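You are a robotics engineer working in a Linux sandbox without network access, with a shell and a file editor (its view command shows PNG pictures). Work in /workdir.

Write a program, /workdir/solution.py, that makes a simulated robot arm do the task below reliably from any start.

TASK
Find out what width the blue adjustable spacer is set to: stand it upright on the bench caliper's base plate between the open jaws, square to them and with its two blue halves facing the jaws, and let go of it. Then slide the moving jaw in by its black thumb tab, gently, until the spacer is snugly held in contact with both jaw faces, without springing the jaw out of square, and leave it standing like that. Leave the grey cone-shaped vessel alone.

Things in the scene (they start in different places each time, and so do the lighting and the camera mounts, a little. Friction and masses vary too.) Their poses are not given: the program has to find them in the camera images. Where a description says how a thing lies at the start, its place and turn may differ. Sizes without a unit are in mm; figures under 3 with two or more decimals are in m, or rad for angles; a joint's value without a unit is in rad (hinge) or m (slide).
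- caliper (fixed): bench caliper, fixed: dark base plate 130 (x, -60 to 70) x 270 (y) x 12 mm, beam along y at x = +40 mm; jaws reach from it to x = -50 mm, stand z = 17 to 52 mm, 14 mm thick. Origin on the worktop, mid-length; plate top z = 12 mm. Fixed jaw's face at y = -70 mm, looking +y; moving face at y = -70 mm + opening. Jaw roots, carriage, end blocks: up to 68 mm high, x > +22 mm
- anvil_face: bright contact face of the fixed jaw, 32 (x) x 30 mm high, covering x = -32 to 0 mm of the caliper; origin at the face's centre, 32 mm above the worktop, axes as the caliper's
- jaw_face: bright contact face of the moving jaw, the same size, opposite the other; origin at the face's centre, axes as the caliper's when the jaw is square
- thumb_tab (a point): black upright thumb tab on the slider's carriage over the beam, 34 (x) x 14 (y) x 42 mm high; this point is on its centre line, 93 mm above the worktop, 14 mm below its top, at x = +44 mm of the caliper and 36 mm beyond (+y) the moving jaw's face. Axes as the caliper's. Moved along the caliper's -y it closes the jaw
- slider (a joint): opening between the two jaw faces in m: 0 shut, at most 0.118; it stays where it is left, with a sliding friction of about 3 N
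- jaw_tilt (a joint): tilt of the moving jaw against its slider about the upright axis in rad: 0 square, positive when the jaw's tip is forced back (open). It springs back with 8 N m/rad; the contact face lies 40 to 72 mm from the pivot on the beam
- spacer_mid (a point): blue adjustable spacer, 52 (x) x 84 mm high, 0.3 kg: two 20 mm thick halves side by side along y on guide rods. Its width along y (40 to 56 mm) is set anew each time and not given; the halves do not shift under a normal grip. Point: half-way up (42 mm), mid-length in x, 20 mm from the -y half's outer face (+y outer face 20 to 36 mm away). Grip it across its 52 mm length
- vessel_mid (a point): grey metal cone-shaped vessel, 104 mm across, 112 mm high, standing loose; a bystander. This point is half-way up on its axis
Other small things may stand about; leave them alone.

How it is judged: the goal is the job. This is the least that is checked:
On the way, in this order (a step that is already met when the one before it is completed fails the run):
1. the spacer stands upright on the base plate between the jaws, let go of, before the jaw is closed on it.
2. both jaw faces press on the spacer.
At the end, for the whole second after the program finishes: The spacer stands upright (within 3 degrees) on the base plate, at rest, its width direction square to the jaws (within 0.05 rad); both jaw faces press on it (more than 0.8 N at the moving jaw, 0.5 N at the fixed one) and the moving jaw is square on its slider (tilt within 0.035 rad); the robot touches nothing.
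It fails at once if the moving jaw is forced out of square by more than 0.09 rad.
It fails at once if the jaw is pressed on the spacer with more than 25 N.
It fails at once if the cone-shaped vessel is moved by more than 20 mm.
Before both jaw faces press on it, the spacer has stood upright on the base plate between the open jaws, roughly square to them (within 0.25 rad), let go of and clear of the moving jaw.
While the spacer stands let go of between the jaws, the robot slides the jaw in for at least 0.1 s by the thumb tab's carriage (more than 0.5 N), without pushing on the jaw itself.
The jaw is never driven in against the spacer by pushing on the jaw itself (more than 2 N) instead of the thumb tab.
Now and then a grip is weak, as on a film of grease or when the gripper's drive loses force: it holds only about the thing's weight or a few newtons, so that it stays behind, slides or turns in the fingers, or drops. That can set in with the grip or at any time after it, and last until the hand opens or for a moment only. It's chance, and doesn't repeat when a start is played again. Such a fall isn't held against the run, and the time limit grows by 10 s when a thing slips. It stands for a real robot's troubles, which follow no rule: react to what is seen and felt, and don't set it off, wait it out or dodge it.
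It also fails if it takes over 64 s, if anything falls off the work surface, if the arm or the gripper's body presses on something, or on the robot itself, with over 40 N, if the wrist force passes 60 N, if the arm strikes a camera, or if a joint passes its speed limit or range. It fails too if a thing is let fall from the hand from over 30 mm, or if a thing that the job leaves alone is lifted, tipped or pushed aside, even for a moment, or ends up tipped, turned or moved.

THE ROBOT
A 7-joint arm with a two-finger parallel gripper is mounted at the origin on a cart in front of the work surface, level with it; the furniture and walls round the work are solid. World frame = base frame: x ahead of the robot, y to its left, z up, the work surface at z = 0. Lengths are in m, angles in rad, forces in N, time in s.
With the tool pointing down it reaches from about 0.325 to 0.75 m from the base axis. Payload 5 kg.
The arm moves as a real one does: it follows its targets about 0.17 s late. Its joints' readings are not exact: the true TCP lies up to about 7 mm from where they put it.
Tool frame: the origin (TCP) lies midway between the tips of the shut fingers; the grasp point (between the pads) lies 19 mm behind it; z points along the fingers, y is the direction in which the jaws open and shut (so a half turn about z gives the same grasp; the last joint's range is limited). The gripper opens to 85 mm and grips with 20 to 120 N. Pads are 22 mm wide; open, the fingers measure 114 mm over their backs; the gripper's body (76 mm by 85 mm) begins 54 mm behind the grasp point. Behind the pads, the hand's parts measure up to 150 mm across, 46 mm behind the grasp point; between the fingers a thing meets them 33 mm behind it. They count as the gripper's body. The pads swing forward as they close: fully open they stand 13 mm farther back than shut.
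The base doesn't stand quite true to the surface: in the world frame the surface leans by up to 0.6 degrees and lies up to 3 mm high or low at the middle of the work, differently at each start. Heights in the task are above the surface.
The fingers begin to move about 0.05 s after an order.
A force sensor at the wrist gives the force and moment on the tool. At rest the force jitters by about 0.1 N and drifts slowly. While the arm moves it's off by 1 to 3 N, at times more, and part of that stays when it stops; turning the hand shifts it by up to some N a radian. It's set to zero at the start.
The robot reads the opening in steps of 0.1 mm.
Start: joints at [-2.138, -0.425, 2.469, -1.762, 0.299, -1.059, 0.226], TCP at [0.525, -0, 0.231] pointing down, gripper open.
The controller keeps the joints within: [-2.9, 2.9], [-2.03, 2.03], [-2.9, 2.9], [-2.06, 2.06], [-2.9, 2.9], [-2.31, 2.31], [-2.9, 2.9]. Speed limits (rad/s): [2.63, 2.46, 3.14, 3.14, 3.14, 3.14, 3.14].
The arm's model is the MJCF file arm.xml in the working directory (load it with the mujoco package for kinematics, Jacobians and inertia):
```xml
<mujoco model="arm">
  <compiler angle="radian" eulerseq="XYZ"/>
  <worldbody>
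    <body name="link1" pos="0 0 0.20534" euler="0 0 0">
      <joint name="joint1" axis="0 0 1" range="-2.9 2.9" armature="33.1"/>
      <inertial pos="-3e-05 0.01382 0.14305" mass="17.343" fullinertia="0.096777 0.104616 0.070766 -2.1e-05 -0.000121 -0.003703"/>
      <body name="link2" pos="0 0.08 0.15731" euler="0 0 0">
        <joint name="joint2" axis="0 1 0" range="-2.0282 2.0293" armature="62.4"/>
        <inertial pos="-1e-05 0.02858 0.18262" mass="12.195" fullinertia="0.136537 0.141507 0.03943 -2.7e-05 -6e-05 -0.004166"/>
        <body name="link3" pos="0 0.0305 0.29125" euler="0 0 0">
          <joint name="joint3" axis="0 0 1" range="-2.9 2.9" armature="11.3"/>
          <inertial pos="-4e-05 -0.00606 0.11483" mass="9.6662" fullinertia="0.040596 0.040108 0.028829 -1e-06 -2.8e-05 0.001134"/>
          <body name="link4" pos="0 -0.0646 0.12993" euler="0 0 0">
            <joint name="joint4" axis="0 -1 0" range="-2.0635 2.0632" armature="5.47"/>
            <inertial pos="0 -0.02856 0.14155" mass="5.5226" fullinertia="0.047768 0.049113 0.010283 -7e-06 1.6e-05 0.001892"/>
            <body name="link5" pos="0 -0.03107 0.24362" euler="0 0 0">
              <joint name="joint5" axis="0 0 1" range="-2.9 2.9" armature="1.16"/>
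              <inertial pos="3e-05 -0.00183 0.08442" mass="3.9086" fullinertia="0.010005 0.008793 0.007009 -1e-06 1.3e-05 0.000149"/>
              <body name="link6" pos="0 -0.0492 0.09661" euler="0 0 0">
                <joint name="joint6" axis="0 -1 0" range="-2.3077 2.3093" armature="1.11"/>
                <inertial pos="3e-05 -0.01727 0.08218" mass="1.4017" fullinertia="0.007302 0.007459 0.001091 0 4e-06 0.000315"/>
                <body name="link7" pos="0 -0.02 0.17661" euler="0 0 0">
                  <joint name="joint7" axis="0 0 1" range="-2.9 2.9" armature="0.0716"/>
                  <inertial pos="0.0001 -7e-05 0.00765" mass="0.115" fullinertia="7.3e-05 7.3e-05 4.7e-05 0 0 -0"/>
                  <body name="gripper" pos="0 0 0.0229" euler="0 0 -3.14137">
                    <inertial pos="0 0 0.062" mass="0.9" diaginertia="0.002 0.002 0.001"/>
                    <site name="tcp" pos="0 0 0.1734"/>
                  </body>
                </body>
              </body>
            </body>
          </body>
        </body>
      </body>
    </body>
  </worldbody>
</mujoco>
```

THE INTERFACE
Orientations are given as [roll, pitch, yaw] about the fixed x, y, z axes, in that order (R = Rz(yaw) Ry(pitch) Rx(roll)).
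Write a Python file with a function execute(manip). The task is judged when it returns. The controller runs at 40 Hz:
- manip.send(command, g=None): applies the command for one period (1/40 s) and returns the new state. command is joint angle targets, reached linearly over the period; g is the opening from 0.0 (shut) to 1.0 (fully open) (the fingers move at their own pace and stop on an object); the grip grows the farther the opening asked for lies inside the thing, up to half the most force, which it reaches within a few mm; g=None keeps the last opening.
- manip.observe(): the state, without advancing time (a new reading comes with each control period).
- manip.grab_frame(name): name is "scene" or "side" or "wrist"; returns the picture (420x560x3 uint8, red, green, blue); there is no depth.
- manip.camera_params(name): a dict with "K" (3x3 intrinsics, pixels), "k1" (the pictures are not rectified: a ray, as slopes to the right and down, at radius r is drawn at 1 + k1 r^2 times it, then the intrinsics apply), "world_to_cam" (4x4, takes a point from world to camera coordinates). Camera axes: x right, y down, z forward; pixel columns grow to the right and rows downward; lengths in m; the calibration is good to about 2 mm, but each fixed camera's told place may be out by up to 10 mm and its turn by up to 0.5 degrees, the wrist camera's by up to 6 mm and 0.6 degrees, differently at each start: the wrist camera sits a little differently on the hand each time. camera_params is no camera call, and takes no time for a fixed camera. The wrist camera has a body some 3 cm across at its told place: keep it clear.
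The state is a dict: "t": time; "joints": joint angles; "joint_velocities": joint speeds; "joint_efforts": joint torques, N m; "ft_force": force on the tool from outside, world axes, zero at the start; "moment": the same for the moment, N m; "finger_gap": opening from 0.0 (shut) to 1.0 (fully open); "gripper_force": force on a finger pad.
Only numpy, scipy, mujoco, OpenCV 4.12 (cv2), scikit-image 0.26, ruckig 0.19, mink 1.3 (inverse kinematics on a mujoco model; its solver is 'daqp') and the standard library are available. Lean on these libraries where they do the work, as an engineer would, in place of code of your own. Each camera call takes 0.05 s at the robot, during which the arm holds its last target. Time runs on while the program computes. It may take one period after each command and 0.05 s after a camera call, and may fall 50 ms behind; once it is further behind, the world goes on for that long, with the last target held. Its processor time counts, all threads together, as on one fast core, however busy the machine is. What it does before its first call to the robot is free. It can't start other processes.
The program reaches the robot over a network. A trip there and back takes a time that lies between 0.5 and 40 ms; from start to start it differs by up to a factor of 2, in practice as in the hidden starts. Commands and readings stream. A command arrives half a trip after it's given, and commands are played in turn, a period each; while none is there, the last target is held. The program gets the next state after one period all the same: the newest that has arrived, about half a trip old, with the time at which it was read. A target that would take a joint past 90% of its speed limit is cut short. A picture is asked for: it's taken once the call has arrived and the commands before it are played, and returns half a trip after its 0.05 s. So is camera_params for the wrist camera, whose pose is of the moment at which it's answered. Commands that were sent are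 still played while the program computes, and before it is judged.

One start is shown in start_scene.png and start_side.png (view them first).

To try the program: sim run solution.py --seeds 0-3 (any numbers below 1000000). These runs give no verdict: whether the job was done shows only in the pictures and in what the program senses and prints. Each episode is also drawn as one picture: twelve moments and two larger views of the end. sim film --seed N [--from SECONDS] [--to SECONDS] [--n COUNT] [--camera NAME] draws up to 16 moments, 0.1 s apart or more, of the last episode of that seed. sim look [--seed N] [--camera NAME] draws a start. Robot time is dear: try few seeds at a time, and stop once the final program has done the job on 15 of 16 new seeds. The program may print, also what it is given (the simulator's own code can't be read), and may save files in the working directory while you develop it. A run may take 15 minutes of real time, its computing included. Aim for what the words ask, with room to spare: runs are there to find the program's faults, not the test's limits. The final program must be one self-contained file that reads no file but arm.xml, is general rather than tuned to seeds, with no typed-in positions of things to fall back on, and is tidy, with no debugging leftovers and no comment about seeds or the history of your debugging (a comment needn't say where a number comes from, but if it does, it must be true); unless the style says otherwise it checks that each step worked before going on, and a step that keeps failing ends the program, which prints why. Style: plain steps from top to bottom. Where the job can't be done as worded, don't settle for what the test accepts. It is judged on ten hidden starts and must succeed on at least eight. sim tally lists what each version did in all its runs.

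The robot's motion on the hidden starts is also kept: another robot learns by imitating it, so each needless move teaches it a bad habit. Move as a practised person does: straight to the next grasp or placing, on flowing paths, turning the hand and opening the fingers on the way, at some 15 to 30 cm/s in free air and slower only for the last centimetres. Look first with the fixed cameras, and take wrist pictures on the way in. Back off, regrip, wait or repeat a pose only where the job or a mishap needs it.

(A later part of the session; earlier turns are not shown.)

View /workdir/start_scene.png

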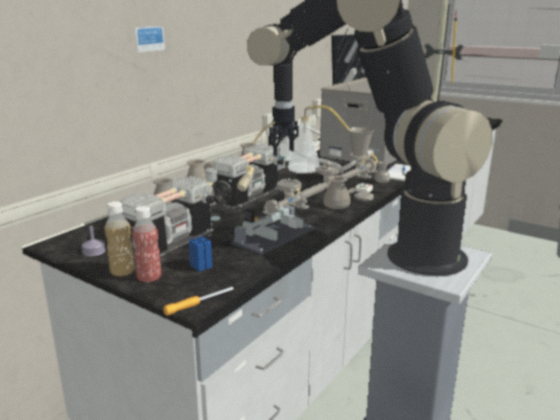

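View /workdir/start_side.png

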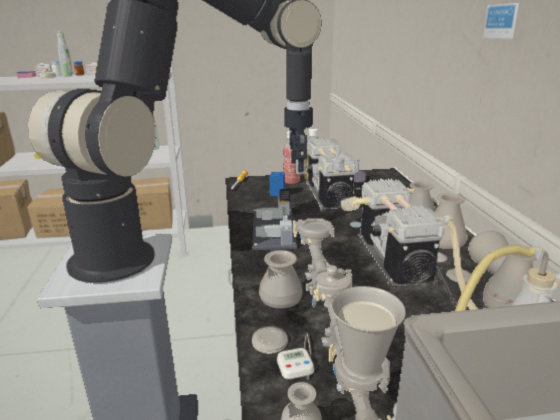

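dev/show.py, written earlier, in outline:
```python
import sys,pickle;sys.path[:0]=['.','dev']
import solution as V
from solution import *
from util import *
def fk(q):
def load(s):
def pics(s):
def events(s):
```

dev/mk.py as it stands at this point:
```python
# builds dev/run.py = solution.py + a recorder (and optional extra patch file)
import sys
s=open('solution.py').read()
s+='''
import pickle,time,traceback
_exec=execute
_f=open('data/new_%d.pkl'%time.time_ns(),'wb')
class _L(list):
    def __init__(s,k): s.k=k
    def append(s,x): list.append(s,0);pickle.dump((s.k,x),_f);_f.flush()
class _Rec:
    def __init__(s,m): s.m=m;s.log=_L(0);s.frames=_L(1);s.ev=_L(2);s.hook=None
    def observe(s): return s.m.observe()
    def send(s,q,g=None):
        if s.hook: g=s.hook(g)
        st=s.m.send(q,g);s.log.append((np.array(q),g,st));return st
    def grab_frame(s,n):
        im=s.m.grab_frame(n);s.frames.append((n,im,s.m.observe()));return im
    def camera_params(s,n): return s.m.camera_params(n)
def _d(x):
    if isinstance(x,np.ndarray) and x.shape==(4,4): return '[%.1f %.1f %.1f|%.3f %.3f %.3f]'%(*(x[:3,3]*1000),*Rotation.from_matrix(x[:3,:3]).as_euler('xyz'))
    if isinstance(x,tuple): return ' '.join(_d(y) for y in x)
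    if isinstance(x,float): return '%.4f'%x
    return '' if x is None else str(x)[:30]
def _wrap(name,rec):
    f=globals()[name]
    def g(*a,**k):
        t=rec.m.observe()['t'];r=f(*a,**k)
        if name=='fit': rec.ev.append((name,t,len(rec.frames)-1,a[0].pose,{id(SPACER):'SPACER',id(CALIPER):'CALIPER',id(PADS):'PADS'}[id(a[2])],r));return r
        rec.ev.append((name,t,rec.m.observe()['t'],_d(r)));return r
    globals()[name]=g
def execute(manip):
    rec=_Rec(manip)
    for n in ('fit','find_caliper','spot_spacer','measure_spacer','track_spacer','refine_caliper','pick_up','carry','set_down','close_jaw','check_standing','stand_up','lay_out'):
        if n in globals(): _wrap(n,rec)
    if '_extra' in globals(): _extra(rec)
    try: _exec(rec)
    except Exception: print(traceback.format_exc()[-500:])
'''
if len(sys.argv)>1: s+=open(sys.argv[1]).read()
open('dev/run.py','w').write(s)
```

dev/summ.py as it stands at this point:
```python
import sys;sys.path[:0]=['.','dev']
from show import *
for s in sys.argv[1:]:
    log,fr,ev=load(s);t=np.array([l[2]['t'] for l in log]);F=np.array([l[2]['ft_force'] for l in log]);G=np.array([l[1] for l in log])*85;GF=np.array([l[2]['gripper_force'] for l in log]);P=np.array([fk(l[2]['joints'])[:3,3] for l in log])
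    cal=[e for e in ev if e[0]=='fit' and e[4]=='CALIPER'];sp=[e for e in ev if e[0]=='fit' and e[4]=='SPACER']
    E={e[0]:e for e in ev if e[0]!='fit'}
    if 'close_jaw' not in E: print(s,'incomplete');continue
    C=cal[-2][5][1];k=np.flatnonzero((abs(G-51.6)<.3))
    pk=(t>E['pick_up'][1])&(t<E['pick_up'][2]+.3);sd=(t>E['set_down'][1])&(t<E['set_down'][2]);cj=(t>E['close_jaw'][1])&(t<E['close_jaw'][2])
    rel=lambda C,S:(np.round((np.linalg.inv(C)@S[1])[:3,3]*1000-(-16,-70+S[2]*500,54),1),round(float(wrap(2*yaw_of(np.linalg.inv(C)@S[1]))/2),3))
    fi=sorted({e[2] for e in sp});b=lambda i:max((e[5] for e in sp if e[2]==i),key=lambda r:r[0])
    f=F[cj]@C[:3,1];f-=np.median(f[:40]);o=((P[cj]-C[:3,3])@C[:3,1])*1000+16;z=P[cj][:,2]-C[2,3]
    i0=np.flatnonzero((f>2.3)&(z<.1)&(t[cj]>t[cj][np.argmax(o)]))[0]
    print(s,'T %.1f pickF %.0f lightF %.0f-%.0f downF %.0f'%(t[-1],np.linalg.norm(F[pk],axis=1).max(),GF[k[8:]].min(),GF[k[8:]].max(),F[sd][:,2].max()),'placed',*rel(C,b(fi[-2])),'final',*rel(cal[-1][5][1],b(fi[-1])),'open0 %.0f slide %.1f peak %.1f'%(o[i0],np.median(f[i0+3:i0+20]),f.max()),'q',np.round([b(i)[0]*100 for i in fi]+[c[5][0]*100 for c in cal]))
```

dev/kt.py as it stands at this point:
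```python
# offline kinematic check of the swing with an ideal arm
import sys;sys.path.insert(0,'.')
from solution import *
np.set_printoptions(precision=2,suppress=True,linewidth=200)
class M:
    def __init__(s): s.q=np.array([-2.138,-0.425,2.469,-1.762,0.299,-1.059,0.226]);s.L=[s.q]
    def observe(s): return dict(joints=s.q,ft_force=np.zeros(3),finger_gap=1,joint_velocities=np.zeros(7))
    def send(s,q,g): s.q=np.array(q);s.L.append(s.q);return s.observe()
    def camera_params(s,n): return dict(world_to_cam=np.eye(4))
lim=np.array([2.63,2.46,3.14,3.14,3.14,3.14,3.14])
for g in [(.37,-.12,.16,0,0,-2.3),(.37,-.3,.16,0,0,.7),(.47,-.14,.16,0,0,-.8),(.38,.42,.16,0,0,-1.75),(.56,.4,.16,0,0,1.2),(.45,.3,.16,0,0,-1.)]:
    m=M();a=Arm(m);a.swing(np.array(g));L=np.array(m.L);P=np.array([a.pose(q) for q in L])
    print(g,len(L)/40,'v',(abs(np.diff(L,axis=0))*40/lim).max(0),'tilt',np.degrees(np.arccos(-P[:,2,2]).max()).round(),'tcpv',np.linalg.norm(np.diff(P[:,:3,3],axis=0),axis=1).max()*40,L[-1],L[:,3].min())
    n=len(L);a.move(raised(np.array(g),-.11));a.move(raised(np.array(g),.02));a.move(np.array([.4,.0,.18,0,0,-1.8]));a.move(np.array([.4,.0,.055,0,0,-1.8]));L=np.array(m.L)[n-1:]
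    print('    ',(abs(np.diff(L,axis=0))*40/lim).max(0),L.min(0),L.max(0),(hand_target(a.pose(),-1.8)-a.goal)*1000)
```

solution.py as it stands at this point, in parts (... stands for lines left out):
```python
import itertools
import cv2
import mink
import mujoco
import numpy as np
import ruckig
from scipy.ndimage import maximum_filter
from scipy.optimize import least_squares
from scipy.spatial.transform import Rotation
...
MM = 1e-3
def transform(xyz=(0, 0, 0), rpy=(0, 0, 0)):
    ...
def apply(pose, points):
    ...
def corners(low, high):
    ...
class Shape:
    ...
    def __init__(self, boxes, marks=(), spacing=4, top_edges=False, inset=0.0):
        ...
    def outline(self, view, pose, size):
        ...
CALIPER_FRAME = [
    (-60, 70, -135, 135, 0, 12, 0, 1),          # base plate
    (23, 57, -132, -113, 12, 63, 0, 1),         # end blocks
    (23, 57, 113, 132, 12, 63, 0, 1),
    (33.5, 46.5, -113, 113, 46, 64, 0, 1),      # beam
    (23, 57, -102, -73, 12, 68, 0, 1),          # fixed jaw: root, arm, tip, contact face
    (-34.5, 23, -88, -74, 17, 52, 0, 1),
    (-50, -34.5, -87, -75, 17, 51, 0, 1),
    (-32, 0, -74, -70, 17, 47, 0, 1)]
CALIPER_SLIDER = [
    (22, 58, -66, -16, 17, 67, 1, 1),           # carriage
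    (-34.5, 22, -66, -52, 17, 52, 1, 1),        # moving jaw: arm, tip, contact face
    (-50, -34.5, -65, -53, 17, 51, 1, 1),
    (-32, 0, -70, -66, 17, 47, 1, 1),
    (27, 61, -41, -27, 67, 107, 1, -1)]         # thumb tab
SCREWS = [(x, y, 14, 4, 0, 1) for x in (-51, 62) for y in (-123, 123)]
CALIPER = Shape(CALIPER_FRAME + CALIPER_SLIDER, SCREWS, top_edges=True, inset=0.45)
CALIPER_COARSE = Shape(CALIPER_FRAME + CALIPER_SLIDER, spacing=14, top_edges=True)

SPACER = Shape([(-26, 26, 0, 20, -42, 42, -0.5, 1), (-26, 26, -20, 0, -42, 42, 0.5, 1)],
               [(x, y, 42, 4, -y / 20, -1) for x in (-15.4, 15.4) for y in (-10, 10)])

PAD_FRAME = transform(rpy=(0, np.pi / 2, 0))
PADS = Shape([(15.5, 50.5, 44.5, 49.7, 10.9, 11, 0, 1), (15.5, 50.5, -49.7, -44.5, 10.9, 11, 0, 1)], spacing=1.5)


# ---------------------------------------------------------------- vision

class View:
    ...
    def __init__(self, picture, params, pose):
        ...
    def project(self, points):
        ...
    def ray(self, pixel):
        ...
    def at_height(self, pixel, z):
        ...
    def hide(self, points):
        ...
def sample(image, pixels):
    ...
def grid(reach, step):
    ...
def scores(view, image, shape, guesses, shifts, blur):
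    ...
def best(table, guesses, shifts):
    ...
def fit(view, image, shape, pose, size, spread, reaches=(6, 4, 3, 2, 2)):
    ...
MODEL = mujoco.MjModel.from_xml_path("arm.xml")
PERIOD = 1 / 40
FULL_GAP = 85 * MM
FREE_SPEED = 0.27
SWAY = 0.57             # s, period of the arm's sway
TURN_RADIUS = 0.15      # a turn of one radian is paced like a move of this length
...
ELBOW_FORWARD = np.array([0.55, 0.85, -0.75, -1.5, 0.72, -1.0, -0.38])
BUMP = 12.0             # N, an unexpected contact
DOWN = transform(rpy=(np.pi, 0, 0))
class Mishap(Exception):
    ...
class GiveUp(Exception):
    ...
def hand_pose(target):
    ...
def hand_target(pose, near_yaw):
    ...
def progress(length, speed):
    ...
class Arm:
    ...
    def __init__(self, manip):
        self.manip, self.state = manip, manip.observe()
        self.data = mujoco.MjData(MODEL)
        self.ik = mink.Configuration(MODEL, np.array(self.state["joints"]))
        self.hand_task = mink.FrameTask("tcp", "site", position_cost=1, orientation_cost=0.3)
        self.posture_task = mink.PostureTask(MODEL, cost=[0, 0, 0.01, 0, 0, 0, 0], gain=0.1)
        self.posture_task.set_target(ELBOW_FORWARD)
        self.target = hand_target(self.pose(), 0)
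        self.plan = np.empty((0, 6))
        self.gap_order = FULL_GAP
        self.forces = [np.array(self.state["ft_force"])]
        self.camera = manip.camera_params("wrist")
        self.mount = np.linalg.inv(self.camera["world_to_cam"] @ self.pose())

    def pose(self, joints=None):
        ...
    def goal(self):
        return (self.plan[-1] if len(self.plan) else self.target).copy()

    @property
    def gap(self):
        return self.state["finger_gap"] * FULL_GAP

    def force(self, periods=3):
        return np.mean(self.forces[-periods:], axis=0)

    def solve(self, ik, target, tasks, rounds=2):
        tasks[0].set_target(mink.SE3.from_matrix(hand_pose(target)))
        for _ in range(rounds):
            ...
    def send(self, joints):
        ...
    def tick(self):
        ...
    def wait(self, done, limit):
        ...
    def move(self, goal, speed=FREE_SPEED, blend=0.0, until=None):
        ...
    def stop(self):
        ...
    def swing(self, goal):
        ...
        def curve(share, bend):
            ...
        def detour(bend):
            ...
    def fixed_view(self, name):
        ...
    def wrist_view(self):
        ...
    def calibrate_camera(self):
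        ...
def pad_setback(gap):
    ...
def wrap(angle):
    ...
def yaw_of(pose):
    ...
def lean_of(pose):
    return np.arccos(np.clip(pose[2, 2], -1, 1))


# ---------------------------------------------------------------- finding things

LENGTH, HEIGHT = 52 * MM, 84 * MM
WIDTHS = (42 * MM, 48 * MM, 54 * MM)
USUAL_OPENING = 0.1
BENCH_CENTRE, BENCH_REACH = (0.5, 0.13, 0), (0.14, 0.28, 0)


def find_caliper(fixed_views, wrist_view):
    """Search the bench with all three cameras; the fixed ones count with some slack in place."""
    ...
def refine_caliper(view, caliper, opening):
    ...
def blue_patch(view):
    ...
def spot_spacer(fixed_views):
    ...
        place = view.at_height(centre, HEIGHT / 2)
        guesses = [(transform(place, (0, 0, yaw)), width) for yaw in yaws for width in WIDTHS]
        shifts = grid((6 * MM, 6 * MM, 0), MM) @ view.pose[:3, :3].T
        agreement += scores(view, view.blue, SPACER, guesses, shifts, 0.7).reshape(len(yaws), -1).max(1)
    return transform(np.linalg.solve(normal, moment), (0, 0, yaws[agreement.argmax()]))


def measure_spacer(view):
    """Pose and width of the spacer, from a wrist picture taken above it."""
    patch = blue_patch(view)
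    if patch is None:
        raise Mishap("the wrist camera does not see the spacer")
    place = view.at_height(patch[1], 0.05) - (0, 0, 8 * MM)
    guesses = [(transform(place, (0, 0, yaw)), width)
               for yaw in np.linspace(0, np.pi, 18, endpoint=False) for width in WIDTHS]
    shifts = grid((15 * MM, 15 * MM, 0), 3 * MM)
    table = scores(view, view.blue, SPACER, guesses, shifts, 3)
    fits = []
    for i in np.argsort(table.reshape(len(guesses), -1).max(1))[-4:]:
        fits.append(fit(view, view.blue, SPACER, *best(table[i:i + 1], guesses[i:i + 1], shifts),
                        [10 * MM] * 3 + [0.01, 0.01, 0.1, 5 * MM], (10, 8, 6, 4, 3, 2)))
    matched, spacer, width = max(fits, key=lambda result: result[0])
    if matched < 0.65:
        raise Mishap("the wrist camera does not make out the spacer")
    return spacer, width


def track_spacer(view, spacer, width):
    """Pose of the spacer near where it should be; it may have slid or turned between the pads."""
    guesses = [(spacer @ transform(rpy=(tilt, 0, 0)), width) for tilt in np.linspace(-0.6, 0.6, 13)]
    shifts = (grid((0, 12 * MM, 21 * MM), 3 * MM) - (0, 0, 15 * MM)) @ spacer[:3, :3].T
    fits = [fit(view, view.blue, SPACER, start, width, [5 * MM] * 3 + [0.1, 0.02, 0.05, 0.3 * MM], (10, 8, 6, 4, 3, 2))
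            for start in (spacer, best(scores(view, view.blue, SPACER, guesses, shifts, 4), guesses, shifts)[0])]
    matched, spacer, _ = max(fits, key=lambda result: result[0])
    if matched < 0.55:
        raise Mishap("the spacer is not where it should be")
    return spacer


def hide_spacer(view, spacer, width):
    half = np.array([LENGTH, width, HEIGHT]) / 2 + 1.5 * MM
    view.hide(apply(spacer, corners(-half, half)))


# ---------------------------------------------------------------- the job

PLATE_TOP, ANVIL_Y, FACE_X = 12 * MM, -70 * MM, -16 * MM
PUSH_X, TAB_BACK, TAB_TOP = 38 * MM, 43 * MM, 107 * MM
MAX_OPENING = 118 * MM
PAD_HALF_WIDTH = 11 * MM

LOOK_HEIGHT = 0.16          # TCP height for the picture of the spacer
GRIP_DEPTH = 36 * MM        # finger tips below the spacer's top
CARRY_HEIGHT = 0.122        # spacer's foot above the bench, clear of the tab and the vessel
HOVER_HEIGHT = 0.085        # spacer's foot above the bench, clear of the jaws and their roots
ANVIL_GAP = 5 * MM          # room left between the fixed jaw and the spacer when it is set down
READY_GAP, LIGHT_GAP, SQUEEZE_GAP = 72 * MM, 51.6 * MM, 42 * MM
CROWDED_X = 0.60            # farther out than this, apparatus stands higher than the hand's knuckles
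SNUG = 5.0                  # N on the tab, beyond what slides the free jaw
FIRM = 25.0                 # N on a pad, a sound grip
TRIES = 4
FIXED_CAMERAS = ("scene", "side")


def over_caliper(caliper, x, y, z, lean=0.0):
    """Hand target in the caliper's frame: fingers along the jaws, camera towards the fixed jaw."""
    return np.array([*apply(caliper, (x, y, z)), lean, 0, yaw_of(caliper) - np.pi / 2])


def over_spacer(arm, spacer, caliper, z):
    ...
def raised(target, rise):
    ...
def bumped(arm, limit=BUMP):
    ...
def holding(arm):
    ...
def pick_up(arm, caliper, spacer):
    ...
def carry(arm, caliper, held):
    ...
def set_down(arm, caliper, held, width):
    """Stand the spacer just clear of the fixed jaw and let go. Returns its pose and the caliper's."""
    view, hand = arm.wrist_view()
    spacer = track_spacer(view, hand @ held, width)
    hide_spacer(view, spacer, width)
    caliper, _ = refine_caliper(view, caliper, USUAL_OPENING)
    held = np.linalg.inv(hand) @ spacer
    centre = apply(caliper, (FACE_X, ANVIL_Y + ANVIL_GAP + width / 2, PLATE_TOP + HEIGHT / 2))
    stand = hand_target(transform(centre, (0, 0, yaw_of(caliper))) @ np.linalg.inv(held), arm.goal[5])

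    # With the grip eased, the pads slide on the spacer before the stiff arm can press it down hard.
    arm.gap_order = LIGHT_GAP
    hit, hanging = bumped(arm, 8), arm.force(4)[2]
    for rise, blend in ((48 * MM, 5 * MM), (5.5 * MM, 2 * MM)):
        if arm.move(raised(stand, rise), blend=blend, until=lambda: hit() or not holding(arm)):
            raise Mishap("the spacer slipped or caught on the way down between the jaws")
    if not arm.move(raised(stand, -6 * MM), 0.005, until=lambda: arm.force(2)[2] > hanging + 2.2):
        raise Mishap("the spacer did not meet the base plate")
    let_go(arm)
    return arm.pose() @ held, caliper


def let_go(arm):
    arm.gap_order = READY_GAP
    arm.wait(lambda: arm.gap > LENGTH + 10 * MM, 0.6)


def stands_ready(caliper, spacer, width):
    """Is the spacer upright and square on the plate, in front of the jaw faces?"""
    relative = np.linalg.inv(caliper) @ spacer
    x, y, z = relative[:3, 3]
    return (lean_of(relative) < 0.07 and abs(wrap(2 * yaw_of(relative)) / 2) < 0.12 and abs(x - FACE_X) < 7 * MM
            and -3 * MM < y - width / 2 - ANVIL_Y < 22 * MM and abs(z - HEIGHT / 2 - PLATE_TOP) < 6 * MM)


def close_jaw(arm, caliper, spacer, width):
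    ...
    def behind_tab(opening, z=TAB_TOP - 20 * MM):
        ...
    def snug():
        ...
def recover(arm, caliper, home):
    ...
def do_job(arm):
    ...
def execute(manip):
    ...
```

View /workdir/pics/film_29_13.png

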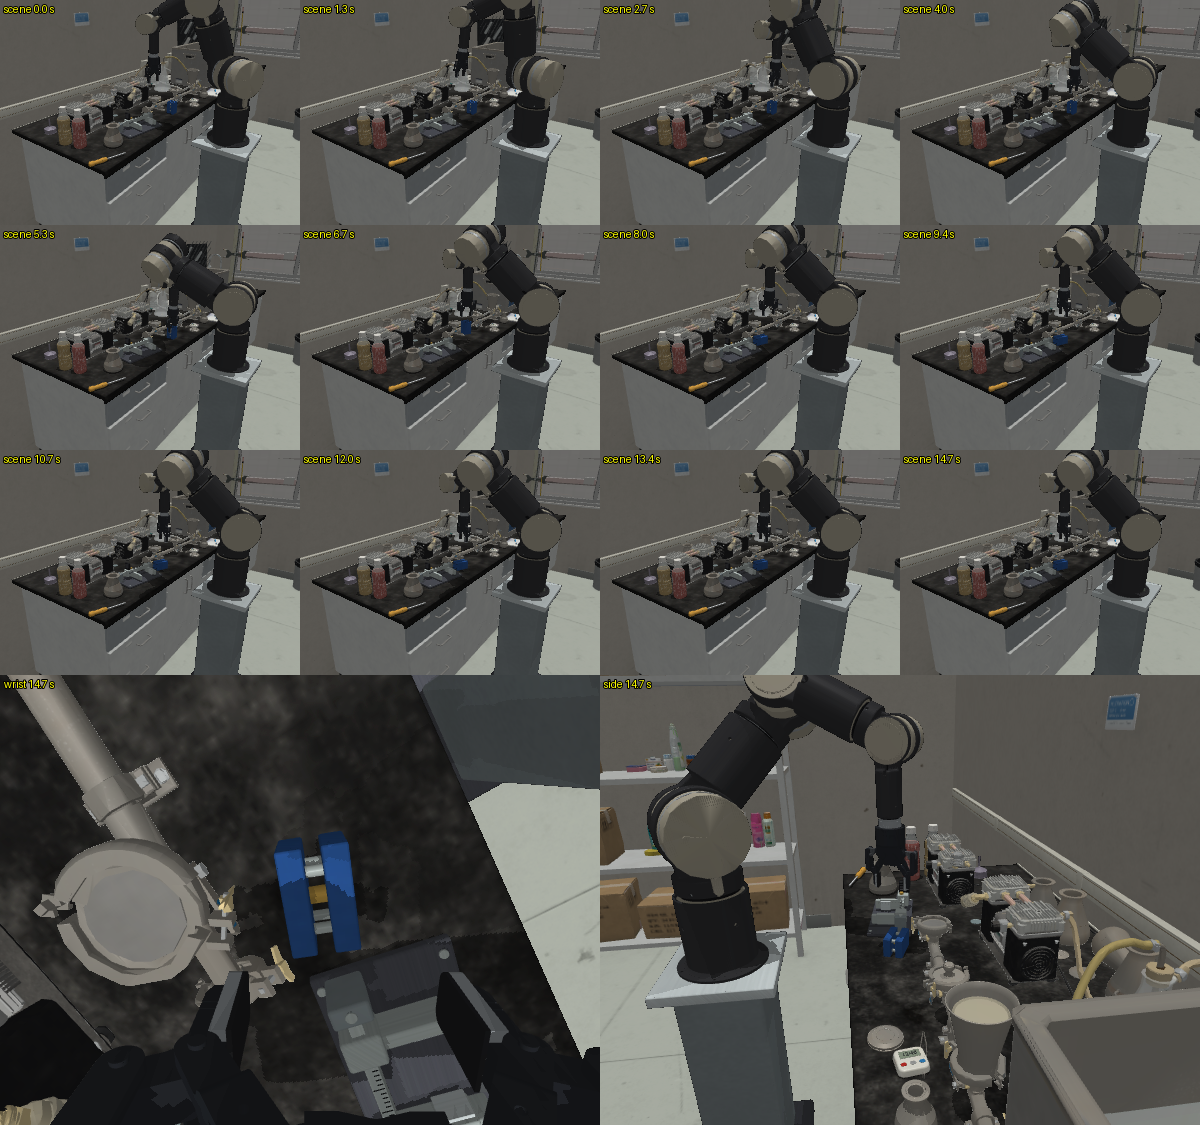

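```bash
cd /workdir; python - <<'E'
s=open('solution.py').read()
def R(a,b,n=1):
    global s
    assert s.count(a)>=1,a
    s=s.replace(a,b)
R('''SPACER = Shape([(-26, 26, 0, 20, -42, 42, -0.5, 1), (-26, 26, -20, 0, -42, 42, 0.5, 1)],
               [(x, y, 42, 4, -y / 20, -1) for x in (-15.4, 15.4) for y in (-10, 10)])
''','''# The spacer's origin is its centre. Only its top has holes.
HOLES = [(x, y, 42, 4, -y / 20, -1) for x in (-15.4, 15.4) for y in (-10, 10)]
SPACER = Shape([(-26, 26, 0, 20, -42, 42, -0.5, 1), (-26, 26, -20, 0, -42, 42, 0.5, 1)], HOLES)
''')
a=s.index('def measure_spacer(');b=s.index('def track_spacer(')
s=s[:a]+'''def match_spacer(view, postures, spread):
    """Pose and width of the spacer in a wrist picture, given the (rpy, width) postures it may be in."""
    patch = blue_patch(view)
    if patch is None:
        raise Mishap("the wrist camera does not see the spacer")
    guesses = []
    for rpy, width in postures:
        turn = transform(rpy=rpy)
        height = spacer_corners(turn, width)[:, 2].max()
        guesses.append((transform(view.at_height(patch[1], height + 8 * MM) - (0, 0, 8 * MM)) @ turn, width))
    shifts = grid((15 * MM, 15 * MM, 0), 3 * MM)
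    table = scores(view, view.blue, SPACER, guesses, shifts, 3)
    ranking = np.argsort(-table.reshape(len(guesses), -1).max(1))
    fits = [fit(view, view.blue, SPACER, *best(table[[i]], [guesses[i]], shifts), spread, (12, 10, 8, 6, 4, 3, 2))
            for i in ranking[:len(guesses) // 13]]
    matched, spacer, width = max(fits, key=lambda result: result[0])
    if matched < 0.62:
        raise Mishap("the wrist camera does not make out the spacer")
    return spacer, width


def measure_spacer(view):
    """Pose and width of the standing spacer."""
    postures = [((0, 0, yaw), width) for yaw in np.linspace(0, np.pi, 18, endpoint=False) for width in WIDTHS]
    return match_spacer(view, postures, [10 * MM] * 3 + [0.01, 0.01, 0.1, 5 * MM])


def measure_fallen_spacer(view, width):
    """Pose of the spacer however it has come to rest, though its top and foot may be swapped."""
    tips = [(0, 0)] + [tip for angle in (0.5, 1.05, np.pi / 2) for tip in ((angle, 0), (0, angle))]
    postures = [((*tip, yaw), width) for tip in tips for yaw in np.linspace(0, 2 * np.pi, 30, endpoint=False)]
    return match_spacer(view, postures, [20 * MM] * 3 + [0.2] * 3 + [0])[0]


def top_first(view, spacer, width):
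    """The same pose with its z axis towards the spacer's top, told by the holes in the end that is seen."""
    flip = transform(rpy=(np.pi, 0, 0))
    if apply(np.linalg.inv(spacer), view.pose[:3, 3])[2] < 0:
        spacer = spacer @ flip
    holes = np.array([(x * MM, y * MM + slide * width, z * MM) for x, y, z, _, slide, _ in HOLES])
    at_holes = sample(cv2.erode(view.blue, np.ones((3, 3))), view.project(apply(spacer, holes))[None])
    between = sample(view.blue, view.project(apply(spacer, holes * (0, 1, 1)))[None])
    return spacer if np.median(at_holes) < 0.55 * np.median(between) else spacer @ flip


'''+s[b:]
a=s.index('def hide_spacer(');b=s.index('# ---------------------------------------------------------------- the job')
s=s[:a]+'''def spacer_corners(spacer, width, margin=0.0):
    half = np.array([LENGTH, width, HEIGHT]) / 2 + margin
    return apply(spacer, corners(-half, half))


'''+s[b:]
s=s.replace("hide_spacer(view, spacer, width)","view.hide(spacer_corners(spacer, width, 1.5 * MM))")

a=s.index('# ---------------------------------------------------------------- the job')
s=s[:a]+'''# ---------------------------------------------------------------- handling

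PLATE_TOP, ANVIL_Y, FACE_X = 12 * MM, -70 * MM, -16 * MM
TAB_BACK, TAB_TOP, MAX_OPENING = 43 * MM, 107 * MM, 118 * MM
PAD_HALF_WIDTH = 11 * MM

LOOK_HEIGHT = 0.16          # TCP height for pictures of the spacer
GRIP_DEPTH = 36 * MM        # finger tips below the spacer's top
CARRY_HEIGHT = 0.122        # spacer's foot above the bench, clear of the tab and the vessel
HOVER_HEIGHT = 0.085        # spacer's foot above the bench, clear of the jaws and their roots
TRAVEL_HEIGHT = 0.2         # TCP height that clears everything however the spacer hangs
CROWDED_X = 0.60            # farther out than this, apparatus stands as high as the hand's knuckles
ANVIL_GAP = 5 * MM          # room left between the fixed jaw and the spacer when it is set down
PUSH_X = 38 * MM            # where along the jaws the fingers meet the thumb tab
FIRM = 25.0                 # N on a pad, a sound grip
SNUG = 5.0                  # N on the tab, beyond what slides the free jaw
SLANT = np.pi / 4           # lean of the hand when it tips a lying spacer upright


def raised(target, rise):
    return target + (0, 0, rise, 0, 0, 0)


def at_level(target, z):
    return raised(target, z - target[2])


def backed_off(target, distance):
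    return target - np.r_[distance * hand_pose(target)[:3, 2], 0, 0, 0]


def reachable_yaws(place, yaw, period):
    """The yaws, `period` apart, that the last joint can take with the hand at this place."""
    options = yaw + period * np.arange(-3, 4)
    return options[abs(np.arctan2(place[1], place[0]) + ELBOW_FORWARD[6] - options) < 2.6]


def nearest_yaw(arm, place, yaw, period):
    options = reachable_yaws(place, yaw, period)
    if not len(options):
        raise GiveUp("the hand cannot turn the way the spacer needs")
    return options[abs(options - arm.goal[5]).argmin()]


def over_caliper(caliper, x, y, z, lean=0.0):
    """Hand target in the caliper's frame: fingers along the jaws, camera towards the fixed jaw."""
    return np.array([*apply(caliper, (x, y, z)), lean, 0, yaw_of(caliper) - np.pi / 2])


def over_spacer(arm, spacer, caliper, z):
    """Hand target with the fingers across the standing spacer's length, by the least turn in all."""
    x, y = spacer[:2, 3]
    options = reachable_yaws((x, y), yaw_of(spacer) + np.pi / 2, np.pi)
    turn = abs(options - arm.goal[5]) + abs(options - yaw_of(caliper) + np.pi / 2)
    camera_in_crowd = x + arm.mount[0, 3] * np.cos(options) > CROWDED_X + 15 * MM
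    return np.array([x, y, z, 0, 0, options[(turn + 10 * camera_in_crowd).argmin()]])


def bumped(arm, limit=BUMP):
    """A test for a change in the wrist force from now on."""
    rest = np.median(arm.forces[-7:], axis=0)
    return lambda: np.linalg.norm(arm.force(2) - rest) > limit


def grasp(arm, grip, span, speed=FREE_SPEED, room=10 * MM):
    """Come in along the fingers and grip something `span` thick, with `room` on either side."""
    arm.gap_order = span + 2 * room
    hit = bumped(arm)
    if (arm.move(backed_off(grip, 50 * MM), blend=15 * MM, until=hit)
            or arm.move(grip, speed, blend=0.1 * MM, until=hit)):
        raise Mishap("the hand met something on the way to the spacer")
    # The pads swing forward as they squeeze; a rising hand keeps them from pressing the spacer down.
    arm.move(raised(grip, 9 * MM), 0.016, blend=8.3 * MM)
    arm.gap_order, arm.taken_from = span - 10 * MM, grip
    if not arm.wait(lambda: arm.state["gripper_force"] > FIRM, 0.6) or abs(arm.gap - span) > 4 * MM:
        raise Mishap("the grip on the spacer is weak or askew")


def carry(arm, *legs):
    """Move the held spacer along (target, blend) legs, watching the grip and the wrist force."""
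    hit = bumped(arm)
    for target, blend in legs:
        if arm.move(target, blend=blend, until=lambda: hit() or not arm.holding):
            raise Mishap("the spacer met something" if arm.holding else "the spacer slipped out of the hand")


def ease_grip(arm):
    """Hold lightly, so that the pads slide on the spacer before the stiff arm can press it down hard."""
    arm.gap_order = arm.gap + 0.6 * MM


def touch_down(arm, rest, doubt):
    """Creep down to `rest`, and `doubt` past it at most, until the spacer's weight is taken; let go."""
    hanging = np.median(arm.forces[-12:], axis=0)[2]
    landed = arm.move(raised(rest, -doubt), max(0.005, doubt / 2.5),
                      until=lambda: arm.force(2)[2] > hanging + 2.2 or not arm.holding)
    if landed:
        let_go(arm)
    return landed


def let_go(arm):
    arm.gap_order = min(arm.gap + 20 * MM, FULL_GAP)
    arm.wait(lambda: arm.gap > arm.gap_order - 10 * MM, 0.6)


# ---------------------------------------------------------------- after a mishap

def put_back(arm):
    """Return whatever is still held to where it was taken from."""
    grip = arm.taken_from
    if arm.holding and np.linalg.norm(arm.goal[:3] - grip[:3]) > 15 * MM:
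        arm.gap_order = arm.gap - 10 * MM
        carry(arm, (at_level(arm.goal, TRAVEL_HEIGHT), 30 * MM), (at_level(grip, TRAVEL_HEIGHT), 30 * MM),
              (raised(grip, GRIP_DEPTH + 4 * MM), 0))
    if arm.holding:
        ease_grip(arm)
        arm.wait(lambda: False, 0.15)
        touch_down(arm, grip, arm.goal[2] - grip[2])
    arm.gap_order = FULL_GAP
    arm.wait(lambda: arm.gap > 65 * MM, 0.6)


def look_again(arm, width):
    """Withdraw the hand and find the spacer afresh, standing or not."""
    if arm.goal[2] < LOOK_HEIGHT - 20 * MM:
        arm.move(backed_off(arm.goal, 50 * MM), blend=15 * MM)
    arm.gap_order = FULL_GAP
    arm.move(np.array([*arm.goal[:2], max(arm.goal[2], LOOK_HEIGHT), 0, 0, arm.goal[5]]))
    view, _ = arm.wrist_view()
    try:
        spacer = measure_fallen_spacer(view, width)
    except Mishap:
        place = spot_spacer([arm.fixed_view(name) for name in FIXED_CAMERAS])[:2, 3]
        arm.move(np.array([*place, TRAVEL_HEIGHT, 0, 0, nearest_yaw(arm, place, arm.goal[5], np.pi / 2)]))
        view, _ = arm.wrist_view()
        spacer = measure_fallen_spacer(view, width)

    sight = apply(np.linalg.inv(spacer), view.pose[:3, 3])
    if abs(sight[2]) - HEIGHT / 2 < 0.25 * np.linalg.norm(sight):
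        # Neither end shows well enough to tell top from foot: look along the lying spacer.
        yaw = nearest_yaw(arm, spacer[:2, 3], np.arctan2(spacer[1, 2], spacer[0, 2]), np.pi)
        place = spacer[:2, 3] + 50 * MM * np.array([np.cos(yaw), np.sin(yaw)])
        arm.move(np.array([*place, LOOK_HEIGHT + 10 * MM, 0, 0, yaw]))
        view, _ = arm.wrist_view()
        spacer = measure_fallen_spacer(view, width)
    return top_first(view, spacer, width)


def free_direction(spot):
    """A heading from the spot, outwards along the bench's front, in which the hand can lean."""
    reach, lean = np.linalg.norm(spot[:2]), 0.37 * np.sin(SLANT)
    wrist = min(np.hypot(reach, lean), 0.62)
    aside = np.arccos((wrist ** 2 - reach ** 2 - lean ** 2) / (2 * reach * lean))
    return np.arctan2(spot[1], spot[0]) + np.sign(spot[1]) * aside


def right_spacer(arm, spacer, width, spot):
    """Take a fallen spacer one step nearer to standing on the clear spot it started from.

    Wherever it lies, it is first taken from above and laid on the spot, top towards the free side.
    From there a slanted hand can tip it upright. One that only leans is stood up at once.
    """
    if lean_of(spacer) > 2.2:
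        raise GiveUp("the spacer has landed on its top")
    across_length = abs(spacer[2, 0]) < abs(spacer[2, 1])
    span, thickness = (LENGTH, width) if across_length else (width, LENGTH)
    closing = spacer[:3, 0 if across_length else 1]
    heading = free_direction(spot)
    free, up = np.array([np.cos(heading), np.sin(heading), 0]), np.array([0, 0, 1.0])
    laid_out = spacer[:3, 2] @ free > 0.97 and np.linalg.norm(spacer[:2, 3] - spot[:2]) < 20 * MM

    if laid_out:
        along = np.arctan2(spacer[1, 2], spacer[0, 2])
        edge = spacer[:3, 3] + spacer[:3, 2] * HEIGHT / 2 + up * thickness / 2
        grip = np.array([*edge, 0, -SLANT, nearest_yaw(arm, edge, along + np.pi, 2 * np.pi)])
        grip = backed_off(grip, -40 * MM - pad_setback(span))
    else:
        yaw = nearest_yaw(arm, spacer[:2, 3], np.arctan2(closing[1], closing[0]) + np.pi / 2, np.pi)
        closing = closing * np.sign(closing @ (-np.sin(yaw), np.cos(yaw), 0))
        grip = np.array([*spacer[:3, 3], np.arcsin(closing[2]), 0, yaw])
        nearest = -((spacer_corners(spacer, width) - grip[:3]) @ hand_pose(grip)[:3, 2]).min()
        grip = backed_off(grip, nearest - 30 * MM - pad_setback(span))
    arm.move(backed_off(grip, 90 * MM), blend=20 * MM)
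    grasp(arm, grip, span, speed=0.045, room=7 * MM)
    held = np.linalg.inv(arm.pose()) @ spacer

    # Pitch the hand until the spacer is upright or level, and turn it towards the free side.
    axis = (DOWN @ held)[:3, 2]
    slope = np.arctan2(axis[0], axis[2])
    if laid_out or abs(slope) < SLANT:
        pitch, height = -slope, HEIGHT / 2
        yaw = heading if pitch > 0 else heading + np.pi
    else:
        pitch, height = np.sign(slope) * np.pi / 2 - slope, thickness / 2
        yaw = heading if slope > 0 else heading + np.pi
    rest = np.array([0, 0, 0, 0, pitch, nearest_yaw(arm, spot, yaw, 2 * np.pi)])
    rest[:3] = spot + up * height - (hand_pose(rest) @ held)[:3, 3]
    carry(arm, (at_level(arm.goal, TRAVEL_HEIGHT), 50 * MM), (at_level(rest, TRAVEL_HEIGHT), 50 * MM),
          (raised(rest, 30 * MM), 10 * MM))
    ease_grip(arm)
    carry(arm, (raised(rest, 11 * MM), 2 * MM))
    if not touch_down(arm, rest, 14 * MM):
        raise Mishap("the spacer did not meet the bench")


# ---------------------------------------------------------------- the job

def stands_ready(caliper, spacer, width):
    """Is the spacer upright and square on the plate, in front of the jaw faces?"""
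    relative = np.linalg.inv(caliper) @ spacer
    x, y, z = relative[:3, 3]
    return (lean_of(relative) < 0.07 and abs(wrap(2 * yaw_of(relative)) / 2) < 0.12 and abs(x - FACE_X) < 7 * MM
            and -3 * MM < y - width / 2 - ANVIL_Y < 22 * MM and abs(z - HEIGHT / 2 - PLATE_TOP) < 8 * MM)


def put_between_jaws(arm, caliper, spacer, width):
    """Move the standing spacer to just clear of the fixed jaw. Returns its pose and the caliper's."""
    # Grip it across its length.
    grip = over_spacer(arm, spacer, caliper, spacer[2, 3] + HEIGHT / 2 - GRIP_DEPTH - pad_setback(LENGTH))
    grasp(arm, grip, LENGTH)
    held = np.linalg.inv(arm.pose()) @ transform(spacer[:3, 3], (0, 0, grip[5] + np.pi / 2))
    held[1, 3] = 0

    # Lift it over everything and bring it above the open jaws.
    hover = over_caliper(caliper, FACE_X, ANVIL_Y + 40 * MM, HOVER_HEIGHT + held[2, 3] + HEIGHT / 2)
    across = raised(hover, CARRY_HEIGHT - HOVER_HEIGHT)
    lift = at_level(arm.goal, across[2])
    lift[0] = min(lift[0], CROWDED_X - 60 * MM)
    carry(arm, (lift, 45 * MM), (across, 45 * MM), (hover, 0))

    # One picture shows both how it sits in the fingers and where the jaws are.
    view, hand = arm.wrist_view()
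    spacer = track_spacer(view, hand @ held, width)
    view.hide(spacer_corners(spacer, width, 1.5 * MM))
    caliper, _ = refine_caliper(view, caliper, USUAL_OPENING)
    held = np.linalg.inv(hand) @ spacer
    centre = apply(caliper, (FACE_X, ANVIL_Y + ANVIL_GAP + width / 2, PLATE_TOP + HEIGHT / 2))
    rest = hand_target(transform(centre, (0, 0, yaw_of(caliper))) @ np.linalg.inv(held), arm.goal[5])

    # Lower it, feel for the plate, let go and see how it stands.
    ease_grip(arm)
    carry(arm, (raised(rest, 48 * MM), 5 * MM), (raised(rest, 5 * MM), 2 * MM))
    if not touch_down(arm, rest, 6 * MM):
        raise Mishap("the spacer did not meet the base plate")
    view, hand = arm.wrist_view()
    spacer = track_spacer(view, hand @ held, width)
    if not stands_ready(caliper, spacer, width):
        raise Mishap("the spacer does not stand square between the jaws")
    return spacer, caliper


def close_jaw(arm, caliper, spacer, width):
    """Push the thumb tab with the shut fingers until the force rises, then take the hand away."""
    # The farther out the tab is, the more the hand leans back, away from the apparatus behind the caliper.
    room = CROWDED_X - apply(caliper, [(PUSH_X, 0.03, 0), (PUSH_X, 0.11, 0)])[:, 0].max()
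    lean = np.interp(room, (35 * MM, 80 * MM), (0.47, 0))

    def behind_tab(opening, z=TAB_TOP - 20 * MM):
        return over_caliper(caliper, PUSH_X, ANVIL_Y + opening + TAB_BACK + PAD_HALF_WIDTH, z, lean)

    # Rise off the spacer, shut the fingers on the way and come down behind the tab.
    start, above = MAX_OPENING + 7 * MM, TAB_TOP + 15 * MM
    clear = behind_tab(start, above)
    if arm.goal[2] < clear[2]:
        arm.move(at_level(arm.goal, clear[2]), blend=16 * MM)
    arm.gap_order = 0
    hit = bumped(arm)
    if arm.move(clear, blend=10 * MM, until=hit) or arm.move(behind_tab(start), blend=7 * MM, until=hit):
        raise GiveUp("the fingers met something on the way to the thumb tab")

    # Slide the free jaw up to the spacer, then creep on until the spacer is seated on the fixed jaw.
    first_touch = apply(np.linalg.inv(caliper), spacer[:3, 3])[1] + width / 2 - ANVIL_Y
    if arm.move(behind_tab(first_touch + 4 * MM), 0.045, blend=5 * MM, until=hit):
        raise GiveUp("the jaw jams well short of the spacer")
    outwards = caliper[:3, 1]
    sliding = np.median(np.array(arm.forces[-8:]) @ outwards)

    def snug():
        return arm.force(2) @ outwards > sliding + SNUG

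    if not (arm.move(behind_tab(width + 3 * MM), 0.014, blend=1.5 * MM, until=snug)
            or arm.move(behind_tab(width - 9 * MM), 0.0045, until=snug)):
        raise GiveUp("the jaw never pressed on the spacer")

    # Come off the tab and rise to where the camera sees both jaws.
    arm.move(behind_tab(width + 8 * MM), blend=5 * MM)
    arm.move(behind_tab(width + 8 * MM, above + 15 * MM), blend=15 * MM)
    arm.move(over_caliper(caliper, 10 * MM, 20 * MM, LOOK_HEIGHT))


def do_job(arm):
    # 1. Find the caliper and the spacer roughly, go above the spacer and measure it.
    fixed_views = [arm.fixed_view(name) for name in FIXED_CAMERAS]
    arm.calibrate_camera()
    caliper = find_caliper(fixed_views, arm.wrist_view()[0])
    arm.swing(over_spacer(arm, spot_spacer(fixed_views), caliper, LOOK_HEIGHT))
    spacer, width = measure_spacer(arm.wrist_view()[0])
    spot = spacer[:3, 3] - (0, 0, HEIGHT / 2)

    # 2. Stand the spacer between the jaws. After a mishap, look where it is and go on from there.
    mishaps = 0
    while spacer is None or not stands_ready(caliper, spacer, width):
        if mishaps > MAX_MISHAPS or arm.state["t"] > LAST_TRY:
            raise GiveUp("the spacer could not be stood between the jaws")
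        try:
            if spacer is None:
                put_back(arm)
                spacer = look_again(arm, width)
            elif lean_of(spacer) > 0.12:
                right_spacer(arm, spacer, width, spot)
                spacer = None
            else:
                spacer, caliper = put_between_jaws(arm, caliper, spacer, width)
        except Mishap as mishap:
            print(f"Mishap: {mishap}.")
            spacer, mishaps = None, mishaps + 1

    # 3. Slide the jaw in.
    close_jaw(arm, caliper, spacer, width)

    # 4. Check the result and read the caliper.
    view, _ = arm.wrist_view()
    spacer = track_spacer(view, spacer, width)
    view.hide(spacer_corners(spacer, width, 1.5 * MM))
    caliper, opening = refine_caliper(view, caliper, width)
    if not stands_ready(caliper, spacer, width) or abs(opening - width) > 2 * MM:
        raise GiveUp(f"the jaws, {opening / MM:.1f} mm apart, do not seem to hold the spacer square")
    print(f"The spacer is set to {opening / MM:.1f} mm by the caliper ({width / MM:.1f} mm by the camera alone).")


def execute(manip):
    try:
        do_job(Arm(manip))
    except (GiveUp, Mishap) as reason:
        print(f"Stopped: {reason}.")
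'''
R("WIDTHS = (42","FIXED_CAMERAS = (\"scene\", \"side\")\nWIDTHS = (42")
R("def stands_ready(","MAX_MISHAPS = 4\nLAST_TRY = 60.0             # s, too late to begin another step\n\n\ndef stands_ready(")
R("        self.gap_order = FULL_GAP\n","        self.gap_order = FULL_GAP\n        self.taken_from = self.target\n")
R("    def force(self, periods=3):",'''    @property
    def holding(self):
        return self.state["gripper_force"] > 0.7

    def force(self, periods):''')
open('solution.py','w').write(s)
m=open('dev/mk.py').read()
m=m.replace("'pick_up','carry','set_down',","'grasp','touch_down','put_between_jaws','look_again','right_spacer','put_back','measure_fallen_spacer',")
open('dev/mk.py','w').write(m)
m=open('dev/summ.py').read()
m=m.replace("E['pick_up']","E['grasp']").replace("E['set_down']","E['touch_down']").replace("k=np.flatnonzero((abs(G-51.6)<.3))","k=np.flatnonzero((t>E['touch_down'][1]-.8)&(t<E['touch_down'][1]+.2))")
open('dev/summ.py','w').write(m)
E
cat > dev/kt5.py <<'E'
exec(open('dev/kt.py').read().split('for g in')[0])
import solution as S
S.touch_down=lambda arm,rest,d:(arm.move(rest),True)[1]
# recorded fallen pictures
from show import load,WP
log,fr,ev=load(13)
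for i in sorted({e[2] for e in ev if e[0]=='fit'})[2:]:
    e=[e for e in ev if e[0]=='fit' and e[2]==i][0];v=View(fr[i][1],WP,e[3])
    import time;t=time.time()
    try: P=measure_fallen_spacer(v,.054);P=top_first(v,P,.054);print(i,P[:3,3]*1000,P[:3,2]*100,P[2,:3]*100,apply(np.linalg.inv(P),v.pose[:3,3])*1000,time.time()-t)
    except Mishap as x: print(i,x)
np.set_printoptions(precision=2)
rng=np.random.default_rng(0);W=[]
for k in range(60):
    C=transform((.48,.2,0));spot=np.array((rng.uniform(.38,.57),rng.uniform(.3,.43),0) if k%2 else (rng.uniform(.36,.48),rng.uniform(-.32,-.12),0))
    tip=[(np.pi/2,0),(0,np.pi/2),(.5,0),(0,1.2),(-np.pi/2,0)][k%5];w=rng.uniform(.04,.056)
    sp=transform((rng.uniform(.4,.54),rng.uniform(-.15,.35),0),(*tip,rng.uniform(0,6.28)));sp[2,3]=-spacer_corners(sp,w)[:,2].min()
    m=M();a=Arm(m);o=m.observe;span=LENGTH if abs(sp[2,0])<abs(sp[2,1]) else w
    m.observe=lambda:dict(o(),finger_gap=span/.085,gripper_force=60)
    a.swing(over_spacer(a,sp,C,.16));n=len(m.L);g=S.grasp;H={}
    def gr(*x,**kw): g(*x,**kw);H['h']=np.linalg.inv(a.pose())@sp
    S.grasp=gr;steps=0
    while lean_of(sp)>.05 and steps<3:
        right_spacer(a,sp,w,spot);sp=a.pose()@H['h'];steps+=1
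        a.move(backed_off(a.goal,.05),blend=.015);a.move(np.array([*a.goal[:2],.16,0,0,a.goal[5]]))
    S.grasp=g
    L=np.array(m.L);v=abs(np.diff(L,axis=0))*40/lim
    W.append(np.r_[steps,lean_of(sp),(sp[:3,3]-spot)*1000,v[n:].max(),L[n:,3].min(),L[n:,3].max(),L[n:,5].max(),abs(L[:,6]).max(),abs(L[n:,4]).max(),(len(L)-n)/40])
    if v[n:].max()>.8 or abs(L[:,6]).max()>2.85: print(k,spot,W[-1])
print(np.max(W,0),np.min(W,0),sep='\n')
E
sed -i "s/sys.path.insert(0,'.')/sys.path[:0]=['.','dev']/" dev/kt.py; OMP_NUM_THREADS=1 python dev/kt5.py
```

```text
5 [470.3 -17.   18.5] [35.3 93.6 -0.9] [-100.     1.6   -0.9] [-291.7  -93.5  -55.8] 0.18832898139953613
8 [470.8 -15.9  17.4] [35.6 93.4 -3.2] [-99.9   1.2  -3.2] [-298.7    3.5 -105.2] 0.18265962600708008
9 [470.7 -16.   17.5] [35.6 93.4 -3.3] [-99.9   1.3  -3.3] [-298.5    4.4 -105.2] 0.18643903732299805
12 [470.7 -16.   17.5] [35.6 93.4 -3.3] [-99.9   1.3  -3.3] [-298.6    4.2 -105.2] 0.218231201171875
13 [470.7 -16.   17.3] [35.6 93.4 -3. ] [-99.9   1.2  -3. ] [-298.9    4.  -104.9] 0.2325725555419922
16 [470.8 -15.9  17.4] [35.5 93.4 -3.3] [-99.9   1.   -3.3] [-298.6    4.2 -105.9] 0.17989563941955566
0 [ 0.44 -0.27  0.  ] [ 2.    0.   -0.    0.   42.    0.98 -1.6  -0.84 -0.88  2.64  1.38 18.57]
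1 [0.5  0.39 0.  ] [ 2.    0.   -0.   -0.   42.    1.46 -1.56 -0.34 -0.37  2.14  1.08 19.77]
3 [0.44 0.35 0.  ] [ 2.    0.   -0.   -0.   42.    1.01 -1.56 -0.66 -0.75  2.06  0.85 17.8 ]
4 [ 0.43 -0.24  0.  ] [ 2.    0.   -0.    0.   42.    1.44 -1.84 -0.9  -0.5   2.67  1.4  19.27]
5 [0.51 0.35 0.  ] [ 2.    0.   -0.   -0.   42.    1.46 -1.58 -0.42 -0.36  2.12  1.09 19.1 ]
6 [ 0.42 -0.14  0.  ] [ 2.    0.   -0.    0.   42.    1.07 -1.74 -1.13 -0.84  2.82  1.33 17.5 ]
8 [ 0.37 -0.15  0.  ] [ 2.    0.   -0.   -0.   42.    1.93 -2.06 -1.26 -0.38  2.9   1.48 19.93]
9 [0.44 0.32 0.  ] [ 2.    0.   -0.   -0.   42.    1.03 -1.58 -0.75 -0.72  2.07  0.89 17.6 ]
10 [ 0.41 -0.28  0.  ] [ 2.    0.   -0.    0.   42.    1.   -1.59 -0.91 -0.89  2.68  1.37 17.7 ]
11 [0.42 0.42 0.  ] [ 2.    0.   -0.   -0.   42.    1.4  -1.63 -0.53 -0.38  2.07  1.04 19.93]
12 [ 0.41 -0.13  0.  ] [ 1.    0.   -0.    0.   42.    1.28 -1.89 -1.38 -0.66  2.68  1.17  7.95]
13 [0.56 0.36 0.  ] [ 2.    0.   -0.   -0.   42.    1.5  -1.51 -0.12 -0.36  2.11  1.11 20.43]
14 [ 0.41 -0.17  0.  ] [ 2.    0.   -0.    0.   42.    1.64 -1.99 -1.12 -0.42  2.81  1.42 18.7 ]
15 [0.56 0.43 0.  ] [ 2.    0.    0.01  0.02 42.03  1.64 -1.29  1.74 -0.64  1.77  0.95 17.57]
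16 [ 0.38 -0.13  0.  ] [ 2.    0.   -0.   -0.   42.    1.16 -1.86 -1.26 -0.78  2.9   1.27 18.1 ]
18 [ 0.36 -0.17  0.  ] [ 2.    0.   -0.    0.   42.    1.9  -2.06 -1.27 -0.37  2.9   1.45 19.68]
19 [0.52 0.37 0.  ] [ 2.    0.   -0.   -0.   42.    1.07 -1.45 -0.31 -0.69  2.04  0.89 16.57]
20 [ 0.4  -0.23  0.  ] [ 2.    0.   -0.    0.   42.    1.55 -1.93 -1.04 -0.45  2.76  1.41 18.75]
21 [0.55 0.33 0.  ] [ 2.    0.   -0.   -0.   42.    1.07 -1.55 -0.31 -0.69  2.04  0.92 17.68]
23 [0.56 0.35 0.  ] [ 2.    0.   -0.   -0.   42.    1.1  -1.36 -0.16 -0.67  2.44  0.81 17.68]
24 [ 0.41 -0.14  0.  ] [ 2.    0.   -0.    0.   42.    1.73 -2.03 -1.17 -0.39  2.86  1.45 19.43]
25 [0.38 0.35 0.  ] [ 2.    0.   -0.   -0.   42.    1.07 -1.68 -0.9  -0.68  2.09  0.92 18.02]
26 [ 0.47 -0.29  0.  ] [ 2.    0.   -0.    0.   42.    0.93 -1.71 -0.6  -0.8   2.5   1.39 18.07]
28 [ 0.47 -0.22  0.  ] [ 2.    0.   -0.    0.   42.    0.97 -1.56 -0.82 -0.89  2.62  1.37 18.52]
29 [0.55 0.41 0.  ] [ 2.    0.   -0.   -0.   42.    1.54 -1.48  0.06 -0.35  2.22  1.13 19.18]
30 [ 0.46 -0.27  0.  ] [ 2.    0.   -0.    0.   42.    1.35 -1.73 -0.72 -0.55  2.57  1.42 19.75]
31 [0.46 0.42 0.  ] [ 2.    0.   -0.   -0.   42.    1.05 -1.48 -0.42 -0.7   1.98  0.9  18.57]
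33 [0.57 0.38 0.  ] [ 2.    0.   -0.   -0.   42.    1.11 -1.54  0.03 -0.65  2.13  0.85 17.65]
34 [ 0.43 -0.2   0.  ] [ 2.    0.   -0.    0.   42.    1.52 -1.91 -1.   -0.46  2.73  1.41 18.73]
35 [0.41 0.35 0.  ] [ 2.    0.   -0.   -0.   42.    1.38 -1.74 -0.77 -0.35  2.08  1.04 19.82]
36 [ 0.46 -0.23  0.  ] [ 2.    0.   -0.    0.   42.    0.97 -1.53 -0.81 -0.95  2.62  1.37 18.88]
38 [ 0.44 -0.26  0.  ] [ 2.    0.   -0.    0.   42.    1.38 -1.8  -0.84 -0.53  2.64  1.4  19.62]
39 [0.4  0.38 0.  ] [ 2.    0.   -0.   -0.   42.    1.03 -1.58 -0.75 -0.72  2.07  0.89 17.6 ]
40 [ 0.38 -0.13  0.  ] [ 2.    0.   -0.   -0.   42.    1.15 -1.85 -1.23 -0.79  2.9   1.28 17.62]
41 [0.5  0.42 0.  ] [ 2.    0.   -0.   -0.   42.    1.5  -1.52 -0.2  -0.36  2.47  1.1  19.7 ]
42 [ 0.48 -0.16  0.  ] [ 1.    0.   -0.    0.   42.    1.   -1.74 -1.19 -0.76  2.51  1.18  8.03]
43 [0.51 0.4  0.  ] [ 2.    0.   -0.   -0.   42.    1.09 -1.39 -0.22 -0.68  2.07  0.83 17.48]
44 [ 0.4  -0.24  0.  ] [ 2.    0.   -0.    0.   42.    1.03 -1.68 -1.03 -0.81  2.75  1.34 17.73]
45 [0.52 0.41 0.  ] [ 2.    0.   -0.   -0.   42.    1.53 -1.51 -0.13 -0.35  2.2   1.13 20.35]
46 [ 0.46 -0.24  0.  ] [ 2.    0.   -0.    0.   42.    0.97 -1.52 -0.81 -0.95  2.61  1.37 18.02]
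48 [ 0.43 -0.3   0.  ] [ 2.    0.   -0.    0.   42.    0.96 -1.74 -0.78 -0.84  2.6   1.37 18.23]
49 [0.46 0.38 0.  ] [ 2.    0.   -0.   -0.   42.    1.42 -1.63 -0.53 -0.37  2.08  1.06 19.05]
50 [ 0.47 -0.2   0.  ] [ 2.    0.   -0.    0.   42.    0.98 -1.55 -0.85 -0.93  2.64  1.38 17.88]
51 [0.48 0.41 0.  ] [ 2.    0.   -0.   -0.   42.    1.07 -1.57 -0.37 -0.69  2.01  0.93 18.75]
53 [0.42 0.41 0.  ] [ 2.    0.   -0.   -0.   42.    1.37 -1.64 -0.57 -0.38  2.01  1.02 19.32]
54 [ 0.44 -0.25  0.  ] [ 2.    0.   -0.    0.   42.    0.98 -1.54 -0.84 -0.91  2.64  1.37 17.57]
55 [0.56 0.33 0.  ] [ 2.    0.   -0.   -0.   42.    1.08 -1.71 -0.26 -0.68  2.06  0.98 17.85]
56 [ 0.45 -0.21  0.  ] [ 2.    0.   -0.    0.   42.    1.43 -1.83 -0.89 -0.5   2.66  1.4  18.3 ]
58 [ 0.41 -0.12  0.  ] [ 2.    0.   -0.    0.   42.    1.68 -2.04 -1.19 -0.39  2.87  1.42 19.27]
59 [0.41 0.34 0.  ] [ 2.    0.   -0.   -0.   42.    1.05 -1.64 -0.83 -0.7   2.08  0.87 17.48]
[ 2.    0.    0.01  0.02 42.03  1.93 -1.29  1.74 -0.35  2.9   1.48 20.43]
[ 1.    0.   -0.   -0.   42.    0.28 -2.06 -1.38 -1.02  1.16  0.79  7.2 ]
```

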